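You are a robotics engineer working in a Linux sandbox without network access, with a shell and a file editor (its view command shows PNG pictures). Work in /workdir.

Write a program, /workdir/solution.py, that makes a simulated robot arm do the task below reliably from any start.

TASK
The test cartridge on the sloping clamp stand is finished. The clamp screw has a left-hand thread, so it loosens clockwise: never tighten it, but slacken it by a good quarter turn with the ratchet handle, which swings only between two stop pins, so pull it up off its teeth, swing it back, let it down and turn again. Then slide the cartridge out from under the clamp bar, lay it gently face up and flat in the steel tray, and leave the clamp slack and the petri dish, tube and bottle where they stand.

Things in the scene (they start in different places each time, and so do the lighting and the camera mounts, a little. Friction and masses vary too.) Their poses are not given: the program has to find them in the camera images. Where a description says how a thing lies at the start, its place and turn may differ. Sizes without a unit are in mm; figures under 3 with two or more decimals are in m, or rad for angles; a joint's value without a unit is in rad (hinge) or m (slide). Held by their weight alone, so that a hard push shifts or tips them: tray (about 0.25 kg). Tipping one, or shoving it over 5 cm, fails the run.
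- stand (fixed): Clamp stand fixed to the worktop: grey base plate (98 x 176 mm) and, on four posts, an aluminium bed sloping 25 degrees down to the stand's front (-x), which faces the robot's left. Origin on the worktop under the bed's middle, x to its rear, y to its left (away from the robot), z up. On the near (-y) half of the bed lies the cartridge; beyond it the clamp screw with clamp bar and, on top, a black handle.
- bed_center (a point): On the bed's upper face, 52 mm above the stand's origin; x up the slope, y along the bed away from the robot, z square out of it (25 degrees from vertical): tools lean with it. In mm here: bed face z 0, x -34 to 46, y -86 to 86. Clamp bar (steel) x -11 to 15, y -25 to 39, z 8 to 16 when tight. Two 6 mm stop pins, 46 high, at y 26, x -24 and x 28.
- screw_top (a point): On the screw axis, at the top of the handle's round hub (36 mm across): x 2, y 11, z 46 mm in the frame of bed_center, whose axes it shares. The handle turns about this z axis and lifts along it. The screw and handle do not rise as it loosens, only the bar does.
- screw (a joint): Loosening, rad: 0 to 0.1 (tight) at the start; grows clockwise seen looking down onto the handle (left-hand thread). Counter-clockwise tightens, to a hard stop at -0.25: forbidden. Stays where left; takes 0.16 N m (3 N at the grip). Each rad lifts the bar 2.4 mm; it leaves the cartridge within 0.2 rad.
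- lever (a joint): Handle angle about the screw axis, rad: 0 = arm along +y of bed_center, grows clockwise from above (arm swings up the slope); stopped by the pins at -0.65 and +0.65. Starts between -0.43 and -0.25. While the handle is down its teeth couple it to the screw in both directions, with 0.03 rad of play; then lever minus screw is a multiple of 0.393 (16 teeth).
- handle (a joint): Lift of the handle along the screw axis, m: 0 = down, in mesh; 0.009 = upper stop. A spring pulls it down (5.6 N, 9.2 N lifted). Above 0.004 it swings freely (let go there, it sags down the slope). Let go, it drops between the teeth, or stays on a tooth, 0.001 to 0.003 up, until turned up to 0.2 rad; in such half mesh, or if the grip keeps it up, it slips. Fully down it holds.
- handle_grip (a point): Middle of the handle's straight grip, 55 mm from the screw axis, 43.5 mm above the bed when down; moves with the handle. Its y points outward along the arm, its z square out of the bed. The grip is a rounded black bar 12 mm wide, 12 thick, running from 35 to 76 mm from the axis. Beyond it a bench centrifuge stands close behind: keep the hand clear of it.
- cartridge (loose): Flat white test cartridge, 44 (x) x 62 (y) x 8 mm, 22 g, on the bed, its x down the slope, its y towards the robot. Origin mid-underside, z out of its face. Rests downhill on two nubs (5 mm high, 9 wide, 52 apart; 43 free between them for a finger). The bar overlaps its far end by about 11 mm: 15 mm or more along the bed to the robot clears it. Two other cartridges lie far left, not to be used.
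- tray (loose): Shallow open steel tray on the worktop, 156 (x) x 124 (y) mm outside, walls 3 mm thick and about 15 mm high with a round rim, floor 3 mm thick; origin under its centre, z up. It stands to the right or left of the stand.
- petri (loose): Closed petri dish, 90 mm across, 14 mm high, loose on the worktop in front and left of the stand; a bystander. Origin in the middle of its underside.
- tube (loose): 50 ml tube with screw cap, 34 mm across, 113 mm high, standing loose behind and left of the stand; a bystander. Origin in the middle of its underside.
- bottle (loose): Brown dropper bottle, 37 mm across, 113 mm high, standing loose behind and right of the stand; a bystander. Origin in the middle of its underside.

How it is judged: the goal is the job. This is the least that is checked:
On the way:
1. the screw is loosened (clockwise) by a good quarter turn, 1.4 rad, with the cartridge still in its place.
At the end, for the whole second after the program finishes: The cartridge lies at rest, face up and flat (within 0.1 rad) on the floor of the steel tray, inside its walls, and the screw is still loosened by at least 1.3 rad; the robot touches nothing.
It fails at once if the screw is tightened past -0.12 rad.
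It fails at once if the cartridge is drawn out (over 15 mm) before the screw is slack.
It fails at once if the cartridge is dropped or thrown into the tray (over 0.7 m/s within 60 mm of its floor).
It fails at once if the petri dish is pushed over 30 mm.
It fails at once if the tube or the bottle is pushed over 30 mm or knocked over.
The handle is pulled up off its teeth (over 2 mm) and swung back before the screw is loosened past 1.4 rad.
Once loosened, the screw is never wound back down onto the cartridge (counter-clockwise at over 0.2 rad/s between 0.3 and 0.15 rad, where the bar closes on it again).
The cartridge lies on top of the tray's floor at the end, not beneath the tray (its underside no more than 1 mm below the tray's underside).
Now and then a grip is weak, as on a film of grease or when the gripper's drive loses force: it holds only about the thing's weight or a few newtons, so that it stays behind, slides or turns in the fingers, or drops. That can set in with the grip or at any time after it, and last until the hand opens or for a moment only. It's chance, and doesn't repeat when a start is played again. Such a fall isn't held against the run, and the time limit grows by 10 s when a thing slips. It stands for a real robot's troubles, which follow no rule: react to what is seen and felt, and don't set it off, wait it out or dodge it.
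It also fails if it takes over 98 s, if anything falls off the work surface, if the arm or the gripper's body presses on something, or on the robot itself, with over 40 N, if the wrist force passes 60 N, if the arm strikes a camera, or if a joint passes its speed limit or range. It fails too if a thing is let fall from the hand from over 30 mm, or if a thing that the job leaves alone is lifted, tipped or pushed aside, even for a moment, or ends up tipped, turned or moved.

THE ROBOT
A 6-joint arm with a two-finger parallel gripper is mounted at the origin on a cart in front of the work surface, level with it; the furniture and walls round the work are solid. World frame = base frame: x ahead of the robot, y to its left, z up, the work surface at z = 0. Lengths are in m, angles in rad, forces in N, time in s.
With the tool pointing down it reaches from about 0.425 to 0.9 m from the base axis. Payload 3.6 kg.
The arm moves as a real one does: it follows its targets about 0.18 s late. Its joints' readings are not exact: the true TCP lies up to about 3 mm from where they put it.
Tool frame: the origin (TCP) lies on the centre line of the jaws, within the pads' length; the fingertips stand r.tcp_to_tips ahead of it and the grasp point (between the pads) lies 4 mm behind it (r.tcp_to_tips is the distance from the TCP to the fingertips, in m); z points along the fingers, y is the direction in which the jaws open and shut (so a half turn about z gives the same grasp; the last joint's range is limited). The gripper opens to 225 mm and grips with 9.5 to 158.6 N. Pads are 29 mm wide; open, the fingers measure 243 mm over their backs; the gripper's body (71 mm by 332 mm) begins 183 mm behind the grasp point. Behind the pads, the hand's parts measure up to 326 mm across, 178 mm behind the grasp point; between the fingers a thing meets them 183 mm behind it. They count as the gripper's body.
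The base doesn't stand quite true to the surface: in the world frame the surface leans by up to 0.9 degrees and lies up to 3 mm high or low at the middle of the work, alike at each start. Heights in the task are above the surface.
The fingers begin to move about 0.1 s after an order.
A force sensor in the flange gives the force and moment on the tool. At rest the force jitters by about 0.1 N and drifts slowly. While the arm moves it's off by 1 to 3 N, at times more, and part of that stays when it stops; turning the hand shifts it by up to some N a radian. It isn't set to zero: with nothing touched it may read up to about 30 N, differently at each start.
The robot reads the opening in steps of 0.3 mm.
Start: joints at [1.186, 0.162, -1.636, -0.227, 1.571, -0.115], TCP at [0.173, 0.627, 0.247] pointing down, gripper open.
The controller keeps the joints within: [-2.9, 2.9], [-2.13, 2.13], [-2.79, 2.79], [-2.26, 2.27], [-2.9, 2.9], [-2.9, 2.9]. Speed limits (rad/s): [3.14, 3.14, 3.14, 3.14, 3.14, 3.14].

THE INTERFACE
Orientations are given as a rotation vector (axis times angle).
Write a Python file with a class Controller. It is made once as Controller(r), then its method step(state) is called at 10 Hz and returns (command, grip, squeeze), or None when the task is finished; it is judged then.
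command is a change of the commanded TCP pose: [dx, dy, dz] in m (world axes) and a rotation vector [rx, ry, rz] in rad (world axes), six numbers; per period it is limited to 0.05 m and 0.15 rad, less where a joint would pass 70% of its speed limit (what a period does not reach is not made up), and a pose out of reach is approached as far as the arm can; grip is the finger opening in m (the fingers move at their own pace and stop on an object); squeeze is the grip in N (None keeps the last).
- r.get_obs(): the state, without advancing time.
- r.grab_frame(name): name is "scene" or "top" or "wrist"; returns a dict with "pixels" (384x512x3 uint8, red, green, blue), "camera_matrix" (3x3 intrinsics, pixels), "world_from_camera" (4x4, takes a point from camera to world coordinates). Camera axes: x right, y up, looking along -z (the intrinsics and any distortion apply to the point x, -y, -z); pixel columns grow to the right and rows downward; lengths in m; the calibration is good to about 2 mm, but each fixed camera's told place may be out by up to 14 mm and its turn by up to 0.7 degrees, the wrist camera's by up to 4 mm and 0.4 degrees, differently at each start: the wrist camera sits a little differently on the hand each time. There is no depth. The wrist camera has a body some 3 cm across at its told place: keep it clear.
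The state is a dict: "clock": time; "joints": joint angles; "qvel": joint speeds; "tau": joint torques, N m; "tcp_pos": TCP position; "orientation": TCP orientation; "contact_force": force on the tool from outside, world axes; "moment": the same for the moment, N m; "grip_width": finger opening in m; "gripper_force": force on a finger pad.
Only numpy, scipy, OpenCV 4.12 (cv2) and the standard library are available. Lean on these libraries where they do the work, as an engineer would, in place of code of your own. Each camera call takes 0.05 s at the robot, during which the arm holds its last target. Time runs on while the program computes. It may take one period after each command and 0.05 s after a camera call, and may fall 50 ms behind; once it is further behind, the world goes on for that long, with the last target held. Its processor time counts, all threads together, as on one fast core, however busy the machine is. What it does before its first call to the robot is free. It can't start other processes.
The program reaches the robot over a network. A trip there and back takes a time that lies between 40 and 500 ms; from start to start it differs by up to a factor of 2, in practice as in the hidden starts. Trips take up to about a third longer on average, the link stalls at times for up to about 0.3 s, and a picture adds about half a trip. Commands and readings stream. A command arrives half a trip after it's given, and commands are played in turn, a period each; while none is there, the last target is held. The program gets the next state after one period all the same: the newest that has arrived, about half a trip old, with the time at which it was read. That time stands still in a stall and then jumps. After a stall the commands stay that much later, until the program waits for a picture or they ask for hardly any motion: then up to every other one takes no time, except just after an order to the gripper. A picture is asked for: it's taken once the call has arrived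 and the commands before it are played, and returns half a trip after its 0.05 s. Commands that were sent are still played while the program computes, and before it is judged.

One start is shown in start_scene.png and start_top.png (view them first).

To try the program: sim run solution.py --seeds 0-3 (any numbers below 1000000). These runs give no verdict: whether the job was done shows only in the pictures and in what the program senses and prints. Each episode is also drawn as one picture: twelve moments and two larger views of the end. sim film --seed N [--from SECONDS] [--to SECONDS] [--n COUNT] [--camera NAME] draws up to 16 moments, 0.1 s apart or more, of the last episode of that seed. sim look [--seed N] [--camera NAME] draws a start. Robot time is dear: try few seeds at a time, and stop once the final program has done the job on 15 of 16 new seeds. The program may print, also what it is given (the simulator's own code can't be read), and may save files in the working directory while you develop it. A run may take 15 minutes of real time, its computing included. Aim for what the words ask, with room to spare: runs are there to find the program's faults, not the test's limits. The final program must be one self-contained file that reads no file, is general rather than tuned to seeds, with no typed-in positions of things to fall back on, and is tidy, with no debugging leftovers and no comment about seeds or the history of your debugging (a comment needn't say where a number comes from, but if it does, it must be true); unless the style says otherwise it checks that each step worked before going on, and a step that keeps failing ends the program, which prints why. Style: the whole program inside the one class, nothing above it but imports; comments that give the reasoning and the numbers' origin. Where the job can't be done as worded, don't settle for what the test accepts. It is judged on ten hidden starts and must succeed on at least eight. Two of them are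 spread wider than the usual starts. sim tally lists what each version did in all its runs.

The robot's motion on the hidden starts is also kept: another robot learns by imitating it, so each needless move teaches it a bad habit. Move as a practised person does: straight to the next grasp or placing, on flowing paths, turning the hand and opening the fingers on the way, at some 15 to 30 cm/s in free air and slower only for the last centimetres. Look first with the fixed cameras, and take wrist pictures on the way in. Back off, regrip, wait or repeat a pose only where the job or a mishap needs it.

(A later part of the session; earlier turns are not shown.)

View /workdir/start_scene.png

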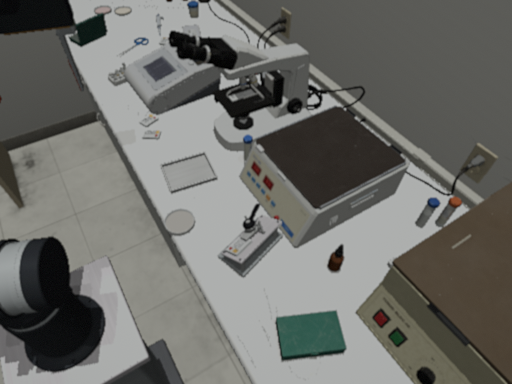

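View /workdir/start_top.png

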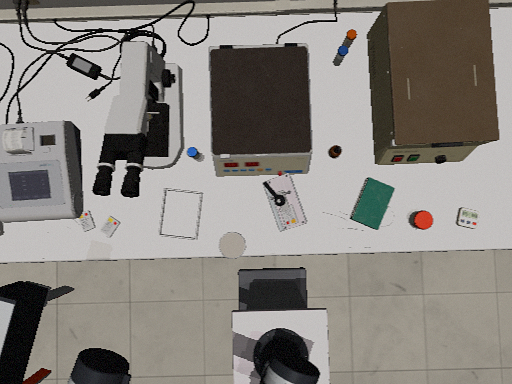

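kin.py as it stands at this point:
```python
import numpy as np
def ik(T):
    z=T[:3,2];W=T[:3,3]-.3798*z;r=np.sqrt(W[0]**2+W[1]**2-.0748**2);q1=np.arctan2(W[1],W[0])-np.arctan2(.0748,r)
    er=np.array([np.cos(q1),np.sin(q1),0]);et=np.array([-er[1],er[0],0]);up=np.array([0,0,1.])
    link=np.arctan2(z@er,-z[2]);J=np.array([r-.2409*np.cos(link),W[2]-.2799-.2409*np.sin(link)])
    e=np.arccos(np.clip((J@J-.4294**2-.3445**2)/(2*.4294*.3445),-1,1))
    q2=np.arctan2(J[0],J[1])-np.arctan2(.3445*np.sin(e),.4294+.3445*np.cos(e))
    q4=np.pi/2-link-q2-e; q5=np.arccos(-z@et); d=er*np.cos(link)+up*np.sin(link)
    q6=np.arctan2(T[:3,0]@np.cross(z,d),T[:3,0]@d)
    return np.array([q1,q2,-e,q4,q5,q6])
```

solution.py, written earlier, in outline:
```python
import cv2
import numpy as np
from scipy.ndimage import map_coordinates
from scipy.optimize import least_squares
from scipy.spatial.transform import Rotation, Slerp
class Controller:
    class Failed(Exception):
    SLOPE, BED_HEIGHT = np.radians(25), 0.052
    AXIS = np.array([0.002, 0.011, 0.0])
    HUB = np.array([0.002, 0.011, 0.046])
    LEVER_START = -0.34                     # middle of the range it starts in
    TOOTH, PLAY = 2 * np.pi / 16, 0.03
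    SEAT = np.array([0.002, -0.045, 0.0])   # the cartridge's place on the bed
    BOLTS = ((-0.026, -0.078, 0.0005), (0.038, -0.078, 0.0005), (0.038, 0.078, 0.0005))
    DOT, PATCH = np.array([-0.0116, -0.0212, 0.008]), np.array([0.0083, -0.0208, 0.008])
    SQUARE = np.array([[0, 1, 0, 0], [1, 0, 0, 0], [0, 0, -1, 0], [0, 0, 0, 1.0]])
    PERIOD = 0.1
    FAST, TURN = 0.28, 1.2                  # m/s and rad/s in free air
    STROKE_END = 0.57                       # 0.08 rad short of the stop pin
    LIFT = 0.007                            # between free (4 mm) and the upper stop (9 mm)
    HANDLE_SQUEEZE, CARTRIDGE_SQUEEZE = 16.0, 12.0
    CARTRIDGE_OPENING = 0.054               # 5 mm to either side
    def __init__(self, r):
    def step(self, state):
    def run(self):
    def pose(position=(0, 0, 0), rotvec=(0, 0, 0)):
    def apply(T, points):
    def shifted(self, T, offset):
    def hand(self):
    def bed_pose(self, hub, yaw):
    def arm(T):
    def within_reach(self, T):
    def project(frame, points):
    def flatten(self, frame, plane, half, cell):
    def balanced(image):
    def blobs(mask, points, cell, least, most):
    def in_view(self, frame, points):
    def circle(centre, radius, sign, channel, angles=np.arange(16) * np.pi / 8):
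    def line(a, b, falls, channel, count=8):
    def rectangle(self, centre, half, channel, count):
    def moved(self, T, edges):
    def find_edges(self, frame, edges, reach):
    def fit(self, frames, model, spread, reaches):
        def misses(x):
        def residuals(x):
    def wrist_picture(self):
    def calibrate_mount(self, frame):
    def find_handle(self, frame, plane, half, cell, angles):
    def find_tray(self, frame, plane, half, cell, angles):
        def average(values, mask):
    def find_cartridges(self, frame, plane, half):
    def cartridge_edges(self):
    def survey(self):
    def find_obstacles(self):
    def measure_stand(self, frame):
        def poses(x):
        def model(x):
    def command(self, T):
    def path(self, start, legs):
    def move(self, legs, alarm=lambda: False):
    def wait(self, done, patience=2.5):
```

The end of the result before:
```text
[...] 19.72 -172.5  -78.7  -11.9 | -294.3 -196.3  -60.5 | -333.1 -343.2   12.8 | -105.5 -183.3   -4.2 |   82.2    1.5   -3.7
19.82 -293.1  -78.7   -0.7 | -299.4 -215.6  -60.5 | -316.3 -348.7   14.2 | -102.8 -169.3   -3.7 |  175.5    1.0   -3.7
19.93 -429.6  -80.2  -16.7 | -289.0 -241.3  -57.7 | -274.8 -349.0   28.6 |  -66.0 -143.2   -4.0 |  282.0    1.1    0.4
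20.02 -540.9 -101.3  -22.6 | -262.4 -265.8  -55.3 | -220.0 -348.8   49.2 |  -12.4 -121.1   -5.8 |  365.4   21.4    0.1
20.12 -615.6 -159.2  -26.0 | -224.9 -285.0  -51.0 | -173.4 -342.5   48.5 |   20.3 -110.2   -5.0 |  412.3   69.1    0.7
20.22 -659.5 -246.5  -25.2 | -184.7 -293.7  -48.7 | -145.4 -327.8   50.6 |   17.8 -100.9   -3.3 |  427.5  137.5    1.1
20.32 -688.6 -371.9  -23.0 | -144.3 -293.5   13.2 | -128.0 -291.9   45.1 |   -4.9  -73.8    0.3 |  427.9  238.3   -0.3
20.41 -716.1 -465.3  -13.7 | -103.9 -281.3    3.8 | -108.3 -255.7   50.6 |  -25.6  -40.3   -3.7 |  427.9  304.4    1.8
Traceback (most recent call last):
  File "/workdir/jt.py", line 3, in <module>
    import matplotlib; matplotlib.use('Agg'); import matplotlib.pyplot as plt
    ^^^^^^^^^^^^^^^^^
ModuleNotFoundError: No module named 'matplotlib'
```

```bash
cd /workdir; cat > jt2.py <<'E'
import pickle,glob,sys,numpy as np,cv2
from kin import ik
from solution import Controller as C
np.set_printoptions(precision=1,suppress=True,linewidth=220,floatmode='fixed')
for fn in ('d/p1.pkl','d/p2.pkl'):
    log,fr=pickle.load(open(fn,'rb'))
    Qc=np.array([ik(C.pose(l[1],l[2])) for l in log]);Q=np.array([l[0]['joints'] for l in log])
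    for f in fr[:6]:
        o=f[1];i=np.argmin([abs(l[0]['clock']-o['clock']+.15) for l in log])
        print(fn,'%.1f'%o['clock'],'e',(ik(C.pose(f[2],f[3]))-o['joints'])*1e3,'moved',(Q[i]-Q[max(0,i-10)])*1e3,'tau',o['tau'])
log,fr=pickle.load(open('d/p2.pkl','rb'))
Qc=np.array([ik(C.pose(l[1],l[2])) for l in log]);Q=np.array([l[0]['joints'] for l in log])
for i in range(4,len(log)): print('%.2f'%log[i][0]['clock'],' | '.join('v%6.0f e%6.1f t%6.1f'%(log[i][0]['qvel'][j]*1e3,((Qc[i-2,j]+Qc[i-3,j]+Qc[i-1,j])/3-Q[i,j])*1e3,log[i][0]['tau'][j]) for j in range(4)))
E
python3 jt2.py | head -150
```

```text
d/p1.pkl 0.2 e [-0.0  0.1  0.2  0.0 -0.0 -0.1] moved [0.0 0.0 0.0 0.0 0.0 0.0] tau [ -0.7 -50.8  40.8 -11.1  -0.1   0.0]
d/p1.pkl 3.5 e [-0.7  0.6 -0.2  0.2 -0.0 -0.5] moved [-215.9  -45.5  -82.0  -36.8    0.0   35.6] tau [-13.4 -65.0  23.7 -18.1  -0.7   1.9]
d/p1.pkl 6.3 e [-0.7  1.4  0.1 -0.1  0.0 -0.6] moved [-232.0   -6.2  -35.2  -30.2    0.0 -121.0] tau [-13.1  -1.3  23.3 -18.1  -0.8  -1.9]
d/p1.pkl 8.6 e [-0.5  1.1 -0.1 -0.4  0.2 -0.2] moved [ 207.3   99.0  -48.9 -104.1 -254.0  145.4] tau [ 12.7  -5.8  19.2 -17.9  -3.8   1.9]
d/p1.pkl 10.3 e [-0.7  1.4 -0.1 -0.6  0.4 -0.4] moved [ -41.7   38.5 -149.6 -205.8   -0.8  -46.4] tau [-13.2  -4.1  15.1 -18.0  -3.4  -1.8]
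d/p1.pkl 12.3 e [-0.3  1.1  0.2  0.0  1.3  0.1] moved [  42.6  118.2  250.8  151.2   -0.0 -216.6] tau [ 12.7 -17.1  50.9  -4.6   0.2  -1.8]
d/p2.pkl 2.1 e [-1.3  1.4 -1.0 -0.7 -0.0 -0.3] moved [-358.8  -57.6 -158.2 -103.9   -0.0  540.9] tau [-13.5 -40.3  23.7 -18.0  -1.3   1.9]
d/p2.pkl 3.9 e [-1.2  3.7 -0.6 -0.5  0.7 -1.5] moved [-237.2  -42.3 -350.1 -313.2   -0.8 -240.4] tau [-13.3  -2.7  18.7 -18.1  -1.3  -1.9]
d/p2.pkl 5.5 e [-0.4  1.1 -0.1 -0.4  0.7 -0.4] moved [ 206.2  248.8  138.8 -108.6   -0.0  205.5] tau [ 12.4 -19.6  48.3 -18.0  -1.1   1.9]
d/p2.pkl 9.1 e [-0.7  1.1 -0.0 -0.4  0.1 -0.2] moved [-129.6   26.9  -78.6 -147.7 -163.4 -187.0] tau [-13.3  -6.9  19.5 -18.0  -3.8  -1.8]
d/p2.pkl 10.9 e [-0.7  1.9 -0.0 -0.6  0.6 -0.3] moved [ -38.5   -0.1 -179.0 -201.7   -0.7  -42.3] tau [-13.2  -3.1  15.5 -18.1  -3.4  -1.8]
d/p2.pkl 17.3 e [-0.4  1.6  0.7  0.1 -0.5 -0.4] moved [-396.0  127.6  237.1  183.9  241.8 -305.7] tau [-12.8 -12.8  51.1  -4.7   1.8  -1.8]
0.33 v   -92 e -16.8 t -17.5 | v   -51 e -11.8 t -82.9 | v  -104 e -18.7 t  23.3 | v   -23 e  -9.2 t -18.9
0.43 v  -182 e -23.9 t -17.4 | v  -115 e -15.4 t -81.0 | v  -186 e -24.4 t  22.8 | v   -85 e -11.2 t -18.1
0.53 v  -241 e -33.6 t -15.7 | v  -138 e -19.6 t -79.1 | v  -230 e -32.2 t  22.8 | v   -94 e -14.4 t -18.2
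0.62 v  -300 e -42.6 t -17.4 | v  -155 e -22.2 t -78.7 | v  -267 e -37.7 t  22.3 | v  -112 e -17.1 t -18.3
0.72 v  -363 e -50.2 t -17.2 | v  -169 e -23.1 t -77.1 | v  -297 e -40.4 t  22.2 | v  -128 e -18.9 t -18.4
0.82 v  -415 e -55.8 t -16.9 | v  -169 e -22.1 t -75.3 | v  -303 e -40.3 t  22.3 | v  -139 e -19.8 t -18.4
0.93 v  -449 e -59.5 t -16.5 | v  -153 e -19.8 t -73.5 | v  -294 e -38.3 t  22.5 | v  -141 e -20.1 t -18.4
1.03 v  -470 e -57.2 t -16.0 | v  -126 e -15.3 t -71.7 | v  -263 e -32.4 t  22.8 | v  -138 e -18.8 t -18.4
1.12 v  -474 e -60.7 t -15.5 | v   -99 e -12.5 t -70.7 | v  -234 e -30.1 t  23.0 | v  -135 e -19.3 t -18.4
1.23 v  -456 e -58.0 t -13.6 | v   -66 e  -8.5 t -69.8 | v  -192 e -25.0 t  23.4 | v  -127 e -18.3 t -18.3
1.33 v  -412 e -51.1 t -14.5 | v   -36 e  -4.8 t -69.2 | v  -147 e -19.2 t  23.4 | v  -114 e -16.3 t -18.3
1.43 v  -377 e -48.3 t -14.0 | v   -13 e  -2.4 t -69.1 | v  -116 e -15.9 t  23.5 | v  -102 e -15.4 t -18.3
1.53 v  -312 e -36.5 t -12.8 | v     1 e  -0.8 t -66.3 | v   -81 e -11.1 t  23.9 | v   -83 e -12.2 t -18.3
1.63 v  -234 e -25.4 t -11.9 | v     2 e   0.5 t -57.3 | v   -52 e  -7.6 t  23.9 | v   -63 e  -9.3 t -18.1
1.73 v  -147 e -15.6 t -11.4 | v     1 e   1.3 t -52.2 | v   -33 e  -5.2 t  23.7 | v   -48 e  -6.3 t -18.1
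1.82 v   -65 e  -7.2 t -11.7 | v    -2 e   1.5 t -49.0 | v   -16 e  -2.9 t  23.7 | v   -23 e  -3.2 t -18.0
2.23 v    -3 e  -1.1 t -13.5 | v     0 e   1.5 t -37.3 | v     1 e  -0.9 t  23.7 | v    -1 e  -0.5 t -18.0
2.33 v    -4 e  -2.4 t -13.9 | v     1 e   0.6 t -35.2 | v    -3 e  -3.7 t  23.2 | v    -2 e  -2.5 t -18.1
2.42 v   -26 e  -6.7 t -15.1 | v    -2 e  -2.3 t -44.5 | v   -51 e -12.2 t  21.5 | v   -39 e  -8.4 t -18.2
2.52 v   -78 e -13.3 t -15.0 | v   -10 e  -8.3 t -72.8 | v  -157 e -24.6 t  21.0 | v  -104 e -17.5 t -18.3
2.62 v  -137 e -21.3 t -16.0 | v   -72 e -12.5 t -70.2 | v  -259 e -38.3 t  19.9 | v  -194 e -28.5 t -18.9
2.73 v  -199 e -28.4 t -16.0 | v   -92 e -13.4 t -67.6 | v  -357 e -49.4 t  18.9 | v  -271 e -37.7 t -18.8
2.82 v  -248 e -36.3 t -15.8 | v   -93 e -13.9 t -66.7 | v  -424 e -60.1 t  18.7 | v  -330 e -47.9 t -19.1
2.92 v  -290 e -38.2 t -15.5 | v   -82 e -11.3 t -65.2 | v  -466 e -59.6 t  18.5 | v  -382 e -50.0 t -19.3
3.02 v  -312 e -40.1 t -15.1 | v   -65 e  -8.4 t -63.8 | v  -474 e -58.9 t  18.5 | v  -409 e -52.3 t -19.3
3.12 v  -317 e -39.7 t -14.7 | v   -39 e  -5.1 t -62.5 | v  -452 e -54.9 t  18.5 | v  -413 e -51.6 t -19.3
3.23 v  -303 e -36.6 t -14.0 | v   -12 e  -2.0 t -61.7 | v  -406 e -47.8 t  18.6 | v  -395 e -47.8 t -19.2
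3.33 v  -269 e -30.8 t -13.3 | v     1 e   0.2 t -56.1 | v  -343 e -38.1 t  19.1 | v  -348 e -40.4 t -19.1
3.42 v  -207 e -21.9 t -12.3 | v     1 e   2.2 t -42.7 | v  -256 e -26.0 t  19.6 | v  -274 e -29.1 t -18.7
3.52 v  -124 e -12.7 t -12.1 | v     1 e   3.4 t -32.2 | v  -148 e -14.4 t  19.7 | v  -167 e -16.7 t -18.3
3.62 v   -56 e  -5.9 t -12.2 | v     0 e   3.7 t -24.1 | v   -65 e  -6.2 t  19.6 | v   -73 e  -7.3 t -18.1
4.02 v    -1 e  -1.0 t -13.4 | v    11 e   3.0 t  -6.2 | v    -1 e  -0.6 t  18.2 | v    -0 e  -0.3 t -18.0
4.12 v    -1 e   1.3 t -12.1 | v     9 e   4.4 t  -5.5 | v     2 e   0.4 t  18.3 | v    -0 e  -1.8 t -18.2
4.22 v    -1 e   9.5 t  13.0 | v    44 e  10.5 t  -3.3 | v     0 e   3.7 t  23.7 | v   -34 e  -6.0 t -18.2
4.32 v   113 e  20.7 t  16.1 | v   129 e  20.2 t  -1.8 | v     1 e  11.0 t  43.1 | v   -77 e -11.3 t -18.2
4.41 v   201 e  30.7 t  14.6 | v   212 e  31.7 t  -5.2 | v    83 e  20.4 t  53.7 | v  -117 e -18.0 t -19.4
4.52 v   262 e  34.9 t  15.3 | v   283 e  38.9 t  -3.9 | v   156 e  23.2 t  51.4 | v  -157 e -20.1 t -18.5
4.62 v   296 e  37.5 t  14.6 | v   342 e  44.4 t  -6.0 | v   177 e  26.1 t  50.7 | v  -167 e -20.8 t -18.3
4.72 v   304 e  37.1 t  14.1 | v   364 e  45.8 t  -9.1 | v   202 e  29.1 t  50.9 | v  -162 e -19.4 t -18.4
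4.82 v   288 e  33.8 t  13.4 | v   360 e  43.1 t -12.3 | v   216 e  29.7 t  50.5 | v  -142 e -16.2 t -18.3
4.92 v   248 e  27.8 t  12.6 | v   323 e  36.5 t -15.6 | v   210 e  27.3 t  49.8 | v  -111 e -12.1 t -18.2
5.03 v   186 e  17.7 t  11.5 | v   242 e  24.0 t -19.6 | v   181 e  19.3 t  49.2 | v   -72 e  -7.3 t -18.2
5.12 v   117 e  10.3 t  11.0 | v   152 e  14.7 t -21.3 | v   121 e  11.9 t  48.3 | v   -44 e  -4.3 t -18.0
5.22 v    45 e   3.6 t  11.3 | v    60 e   6.0 t -21.3 | v    49 e   4.7 t  48.0 | v   -15 e  -1.8 t -18.0
5.60 v     2 e  -0.5 t  12.4 | v     1 e   1.0 t -19.5 | v     1 e  -0.2 t  48.3 | v     1 e  -0.4 t -18.0
5.70 v     0 e  -2.2 t  11.7 | v     1 e  -2.7 t -22.0 | v     1 e  -0.4 t  48.4 | v     0 e   3.0 t -17.7
5.80 v    -1 e  -7.9 t  -5.8 | v    -0 e -15.3 t -73.8 | v     0 e  -0.5 t  48.0 | v    -1 e  15.6 t  -8.9
5.90 v   -73 e -16.8 t -16.7 | v  -177 e -32.1 t -84.3 | v    -0 e  -0.0 t  47.9 | v   199 e  32.8 t  -3.4
6.00 v  -142 e -22.6 t -15.2 | v  -309 e -42.9 t -79.0 | v    -0 e   2.0 t  51.6 | v   316 e  43.9 t  -3.7
6.11 v  -180 e -25.3 t -15.2 | v  -371 e -46.7 t -77.1 | v    33 e   4.4 t  50.7 | v   390 e  51.0 t  -3.1
6.21 v  -201 e -26.6 t -14.6 | v  -395 e -47.4 t -73.3 | v    52 e   6.9 t  51.6 | v   446 e  55.0 t  -3.3
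6.30 v  -197 e -26.4 t -13.9 | v  -374 e -45.1 t -69.5 | v    72 e   8.6 t  52.1 | v   440 e  54.8 t  -3.5
6.41 v  -163 e -19.4 t -12.8 | v  -295 e -30.9 t -64.4 | v    73 e   6.9 t  52.2 | v   361 e  39.3 t  -4.0
6.51 v  -106 e -13.2 t -12.6 | v  -183 e -18.4 t -61.9 | v    50 e   4.0 t  52.1 | v   238 e  24.6 t  -4.3
6.59 v   -68 e -10.8 t -12.9 | v   -99 e -11.3 t -62.0 | v    24 e   1.7 t  52.5 | v   136 e  16.3 t  -4.6
6.70 v   -63 e -10.6 t -14.3 | v   -54 e  -7.1 t -64.5 | v     4 e  -0.1 t  53.3 | v    89 e  11.7 t  -4.4
6.79 v   -85 e -14.3 t -14.7 | v   -53 e  -7.7 t -65.4 | v    -1 e  -1.1 t  52.9 | v    92 e  13.5 t  -4.3
6.91 v  -121 e -16.2 t -15.1 | v   -65 e  -7.6 t -65.3 | v    -1 e  -2.6 t  48.7 | v   113 e  13.5 t  -4.2
7.01 v  -151 e -19.4 t -15.1 | v   -74 e  -8.1 t -64.8 | v     1 e  -4.8 t  41.3 | v   124 e  14.3 t  -4.2
7.10 v  -177 e -23.8 t -15.0 | v   -78 e  -8.9 t -64.3 | v    -1 e  -8.0 t  29.9 | v   125 e  14.7 t  -4.3
7.20 v  -199 e -26.4 t -14.9 | v   -78 e  -8.4 t -62.5 | v   -34 e -11.7 t  19.2 | v   109 e  12.8 t  -3.7
7.30 v  -218 e -28.6 t -14.9 | v   -69 e  -7.5 t -62.8 | v   -71 e -11.9 t  20.9 | v    93 e   8.9 t  -4.4
7.39 v  -233 e -32.2 t -14.9 | v   -63 e  -6.7 t -62.5 | v   -64 e -13.1 t  21.1 | v    60 e   4.4 t  -4.6
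7.49 v  -242 e -33.4 t -14.8 | v   -50 e  -4.8 t -61.6 | v   -76 e -15.0 t  20.6 | v    15 e  -1.6 t  -4.7
7.61 v  -251 e -29.7 t -14.6 | v   -33 e  -2.0 t -60.5 | v   -91 e -15.5 t  20.0 | v     1 e  -9.2 t  -9.4
7.70 v  -252 e -31.8 t -14.5 | v   -17 e  -0.1 t -60.6 | v  -108 e -17.7 t  20.7 | v   -30 e -21.2 t -19.3
7.81 v  -249 e -28.9 t -14.2 | v    -0 e   2.0 t -60.0 | v  -114 e -17.7 t  20.1 | v  -140 e -27.2 t -18.4
7.90 v  -239 e -29.4 t -14.0 | v     0 e   4.8 t -47.2 | v  -120 e -19.3 t  20.1 | v  -173 e -33.0 t -18.6
8.00 v  -224 e -27.2 t -13.8 | v    -0 e   8.9 t -24.3 | v  -124 e -19.1 t  20.0 | v  -203 e -36.2 t -18.7
8.10 v  -204 e -24.3 t -13.7 | v    21 e  13.5 t  -2.6 | v  -123 e -18.4 t  18.8 | v  -242 e -37.1 t -18.8
8.20 v  -178 e -20.7 t -13.3 | v    65 e  13.7 t  -5.1 | v  -122 e -15.7 t  19.3 | v  -249 e -32.8 t -18.4
8.30 v  -145 e -16.3 t -12.9 | v    69 e  11.1 t  -6.5 | v  -103 e -12.0 t  19.7 | v  -217 e -26.7 t -18.4
8.40 v  -105 e -11.2 t -12.5 | v    57 e   7.8 t  -7.2 | v   -76 e  -7.9 t  19.8 | v  -167 e -18.8 t -18.2
8.50 v   -63 e  -6.3 t -12.3 | v    34 e   4.7 t  -7.5 | v   -44 e  -4.3 t  19.8 | v  -102 e -10.7 t -18.0
8.61 v   -22 e  -2.7 t -12.6 | v    15 e   2.5 t  -7.4 | v   -17 e  -1.7 t  19.7 | v   -42 e  -4.6 t -17.9
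8.70 v    -7 e  -1.4 t -13.0 | v     6 e   1.7 t  -7.1 | v    -6 e  -0.7 t  19.6 | v   -17 e  -2.1 t -17.9
8.80 v    -2 e  -0.9 t -13.2 | v     2 e   1.3 t  -7.0 | v    -3 e  -0.3 t  19.5 | v    -8 e  -1.0 t -18.0
9.19 v    -0 e  -0.7 t -13.3 | v     1 e   1.1 t  -6.9 | v    -0 e  -0.0 t  19.5 | v     0 e  -0.4 t -18.0
9.28 v     1 e  -1.0 t -13.3 | v     1 e   0.9 t  -6.9 | v     0 e  -2.0 t  19.3 | v    -1 e  -2.2 t -18.0
9.38 v    -5 e  -2.1 t -13.4 | v     1 e   0.3 t  -8.9 | v   -26 e  -7.9 t  18.5 | v   -26 e  -8.2 t -18.1
9.45 v   -13 e  -4.3 t -13.6 | v     2 e  -0.8 t -13.5 | v   -73 e -19.1 t  17.4 | v   -75 e -19.4 t -18.3
9.59 v   -33 e  -5.2 t -13.3 | v     0 e  -2.2 t -28.7 | v  -168 e -23.4 t  17.9 | v  -169 e -24.2 t -18.3
9.69 v   -31 e  -7.8 t -13.7 | v     1 e  -3.1 t -39.6 | v  -153 e -35.3 t  16.6 | v  -161 e -37.9 t -18.8
9.78 v   -45 e -10.4 t -13.8 | v    -1 e  -3.2 t -51.9 | v  -220 e -47.4 t  15.5 | v  -234 e -51.4 t -18.9
9.88 v   -58 e -11.5 t -13.7 | v     2 e  -2.4 t -63.1 | v  -271 e -51.4 t  15.6 | v  -294 e -57.6 t -19.1
9.98 v   -59 e -11.5 t -13.5 | v    -2 e  -0.6 t -59.8 | v  -286 e -49.8 t  15.7 | v  -317 e -57.8 t -19.1
10.08 v   -60 e -10.3 t -13.4 | v    -1 e   1.4 t -48.4 | v  -269 e -43.4 t  15.8 | v  -312 e -52.2 t -19.0
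10.18 v   -53 e  -8.0 t -13.2 | v    -1 e   3.3 t -36.8 | v  -230 e -32.5 t  16.1 | v  -274 e -40.4 t -18.7
10.29 v   -36 e  -4.8 t -12.9 | v    -1 e   4.3 t -24.6 | v  -160 e -18.0 t  16.5 | v  -195 e -23.1 t -18.3
10.38 v   -23 e  -2.8 t -12.9 | v     0 e   4.6 t -16.4 | v   -93 e  -9.3 t  16.6 | v  -117 e -12.5 t -18.1
10.47 v    -8 e  -1.4 t -13.0 | v     2 e   4.6 t  -8.3 | v   -34 e  -3.2 t  16.1 | v   -44 e  -4.7 t -18.0
10.57 v    -2 e  -0.9 t -13.1 | v    -0 e   4.6 t  -0.4 | v   -10 e  -1.1 t  15.7 | v   -15 e  -1.9 t -18.0
11.03 v     0 e  -0.7 t -13.2 | v     2 e   1.6 t  -3.1 | v    -1 e  -0.1 t  15.5 | v    -1 e  -0.6 t -18.1
11.12 v     1 e  -1.2 t -13.4 | v     2 e   2.9 t  -2.5 | v    -2 e  -1.1 t  15.2 | v     0 e  -3.4 t -18.4
11.22 v    -9 e  -2.6 t -13.5 | v    25 e   7.2 t  -1.7 | v   -17 e  -4.0 t  14.9 | v   -50 e -11.2 t -18.4
11.32 v   -23 e  -4.7 t -13.9 | v    74 e  13.9 t  -0.3 | v   -49 e  -8.3 t  14.1 | v  -138 e -23.0 t -18.9
11.43 v   -43 e  -6.7 t -13.7 | v   134 e  20.6 t  -1.2 | v   -85 e -12.0 t  13.8 | v  -236 e -34.4 t -18.9
11.53 v   -52 e  -8.1 t -13.8 | v   172 e  26.1 t  -1.0 | v  -106 e -14.5 t  13.1 | v  -301 e -43.3 t -19.3
11.62 v   -61 e  -8.6 t -13.6 | v   202 e  28.6 t  -2.0 | v  -117 e -15.0 t  12.7 | v  -345 e -46.7 t -19.3
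11.72 v   -58 e  -7.9 t -13.4 | v   207 e  27.1 t  -3.6 | v  -112 e -13.4 t  12.3 | v  -345 e -43.4 t -19.1
11.82 v   -51 e  -6.1 t -13.1 | v   181 e  21.1 t  -5.4 | v   -91 e  -9.7 t  12.0 | v  -295 e -33.2 t -18.8
11.93 v   -34 e  -3.7 t -12.8 | v   120 e  12.9 t  -7.3 | v   -58 e  -5.4 t  11.9 | v  -192 e -19.6 t -18.3
12.03 v   -13 e  -1.9 t -12.8 | v    52 e   6.3 t  -7.6 | v   -27 e  -2.2 t  11.7 | v   -85 e  -8.8 t -18.1
12.12 v    -6 e  -1.1 t -13.0 | v    15 e   3.1 t  -6.6 | v    -8 e  -0.7 t  11.3 | v   -30 e  -3.3 t -18.1
12.22 v    -1 e  -0.8 t -13.2 | v     6 e   2.1 t  -6.1 | v    -3 e  -0.2 t  11.2 | v   -11 e  -1.4 t -18.1
12.32 v     0 e  -0.7 t -13.2 | v     1 e   1.7 t  -6.0 | v    -2 e  -0.0 t  11.1 | v    -4 e  -0.8 t -18.1
12.42 v    -0 e  -0.7 t -13.2 | v     3 e   1.6 t  -5.9 | v     0 e   0.1 t  11.1 | v    -2 e  -0.6 t -18.1
12.53 v    -2 e  -0.7 t -13.2 | v     1 e   1.8 t  -5.9 | v    -2 e  -0.1 t  11.1 | v     0 e  -1.0 t -18.1
12.62 v    -1 e  -0.8 t -13.3 | v     2 e   2.1 t  -5.8 | v    -2 e  -0.2 t  11.0 | v    -4 e  -1.5 t -18.2
12.72 v    -2 e  -0.8 t -13.2 | v     6 e   2.4 t  -5.8 | v    -2 e  -0.3 t  11.0 | v    -7 e  -1.8 t -18.2
12.82 v    -2 e  -0.8 t -13.2 | v     8 e   2.4 t  -5.9 | v    -4 e  -0.3 t  11.0 | v    -9 e  -2.0 t -18.2
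12.93 v    -1 e  -0.9 t -13.2 | v     8 e   2.3 t  -5.9 | v    -3 e  -0.3 t  11.0 | v   -11 e  -2.0 t -18.2
13.03 v    -2 e  -0.9 t -13.2 | v     6 e   2.4 t  -5.9 | v    -2 e  -0.3 t  10.9 | v   -11 e  -2.1 t -18.2
13.12 v    -1 e  -0.9 t -13.2 | v     8 e   2.5 t  -6.0 | v    -1 e  -0.3 t  11.0 | v   -10 e  -2.1 t -18.2
13.22 v    -2 e  -0.8 t -13.2 | v     8 e   2.5 t  -6.0 | v    -4 e  -0.3 t  10.9 | v   -11 e  -2.1 t -18.2
13.32 v    -2 e  -0.9 t -13.2 | v     7 e   2.4 t  -6.0 | v    -3 e  -0.3 t  10.9 | v   -10 e  -2.1 t -18.2
13.43 v    -3 e  -0.9 t -13.2 | v     7 e   2.4 t  -6.0 | v    -3 e  -0.3 t  10.9 | v   -12 e  -2.1 t -18.2
13.53 v    -2 e  -0.9 t -13.2 | v     8 e   2.4 t  -6.0 | v    -5 e  -0.3 t  10.8 | v   -10 e  -2.1 t -18.2
13.63 v    -3 e  -0.9 t -13.2 | v     8 e   2.4 t  -6.0 | v    -3 e  -0.3 t  10.8 | v   -11 e  -2.0 t -18.2
13.72 v    -2 e  -0.9 t -13.2 | v     7 e   2.4 t  -6.1 | v    -3 e  -0.3 t  10.8 | v   -10 e  -2.1 t -18.2
13.82 v    -3 e  -0.9 t -13.2 | v     7 e   2.5 t  -6.1 | v    -3 e  -0.3 t  10.8 | v   -11 e  -2.2 t -18.2
13.93 v    -2 e  -0.9 t -13.2 | v     8 e   2.4 t  -6.1 | v    -3 e  -0.3 t  10.7 | v    -9 e  -2.0 t -18.2
14.03 v    -2 e  -0.9 t -13.2 | v     7 e   2.4 t  -6.1 | v    -3 e  -0.3 t  10.7 | v   -11 e  -2.1 t -18.2
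14.12 v    -2 e  -0.9 t -13.2 | v     9 e   2.4 t  -6.1 | v    -5 e  -0.3 t  10.7 | v   -11 e  -2.1 t -18.2
14.22 v    -3 e  -0.9 t -13.3 | v     8 e   2.5 t  -6.1 | v    -2 e  -0.3 t  10.6 | v   -10 e  -2.1 t -18.2
14.33 v    -1 e  -1.0 t -14.3 | v     5 e   2.6 t  -4.0 | v    -5 e  -0.3 t  10.7 | v   -14 e  -1.9 t -18.0
14.42 v     0 e  -1.1 t -15.0 | v     4 e   2.9 t  -2.2 | v    -3 e  -0.3 t  10.9 | v   -10 e  -2.1 t -18.0
14.53 v     0 e  -0.0 t -15.8 | v     3 e  -1.8 t  -0.2 | v    -2 e   2.1 t  11.3 | v   -10 e   5.8 t -17.9
14.63 v    -0 e   2.3 t  -4.8 | v    -0 e -10.4 t -53.4 | v    -0 e   6.0 t  21.1 | v    -1 e  19.6 t  -4.6
14.73 v     1 e   7.4 t  10.3 | v   -86 e -24.7 t -59.8 | v     2 e  14.9 t  38.3 | v   160 e  41.6 t  -0.4
14.83 v    50 e  12.6 t  14.0 | v  -208 e -36.7 t -66.3 | v    95 e  24.2 t  46.0 | v   368 e  56.9 t  -4.3
14.93 v    82 e  16.5 t  13.9 | v  -292 e -47.0 t -64.0 | v   156 e  31.3 t  45.4 | v   480 e  75.7 t  -2.7
15.03 v   100 e  16.4 t  13.3 | v  -329 e -44.4 t -60.3 | v   193 e  31.9 t  46.4 | v   562 e  74.2 t  -3.0
15.12 v    93 e  15.0 t  12.8 | v  -293 e -38.2 t -57.0 | v   188 e  29.5 t  46.8 | v   520 e  65.4 t  -3.5
15.22 v    64 e   7.4 t  12.0 | v  -195 e -25.0 t -53.3 | v   133 e  20.6 t  46.5 | v   355 e  40.3 t  -4.3
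15.33 v     0 e  -7.9 t   4.5 | v  -101 e -13.3 t -54.0 | v    71 e   9.9 t  47.3 | v   150 e  12.5 t  -5.3
15.43 v  -123 e -32.4 t -18.4 | v   -64 e  -7.7 t -54.5 | v    17 e   2.0 t  47.5 | v     0 e  -6.4 t  -5.7
15.53 v  -312 e -54.9 t -18.5 | v   -38 e  -4.4 t -55.3 | v    -1 e  -2.5 t  41.0 | v   -38 e -23.5 t -20.5
```

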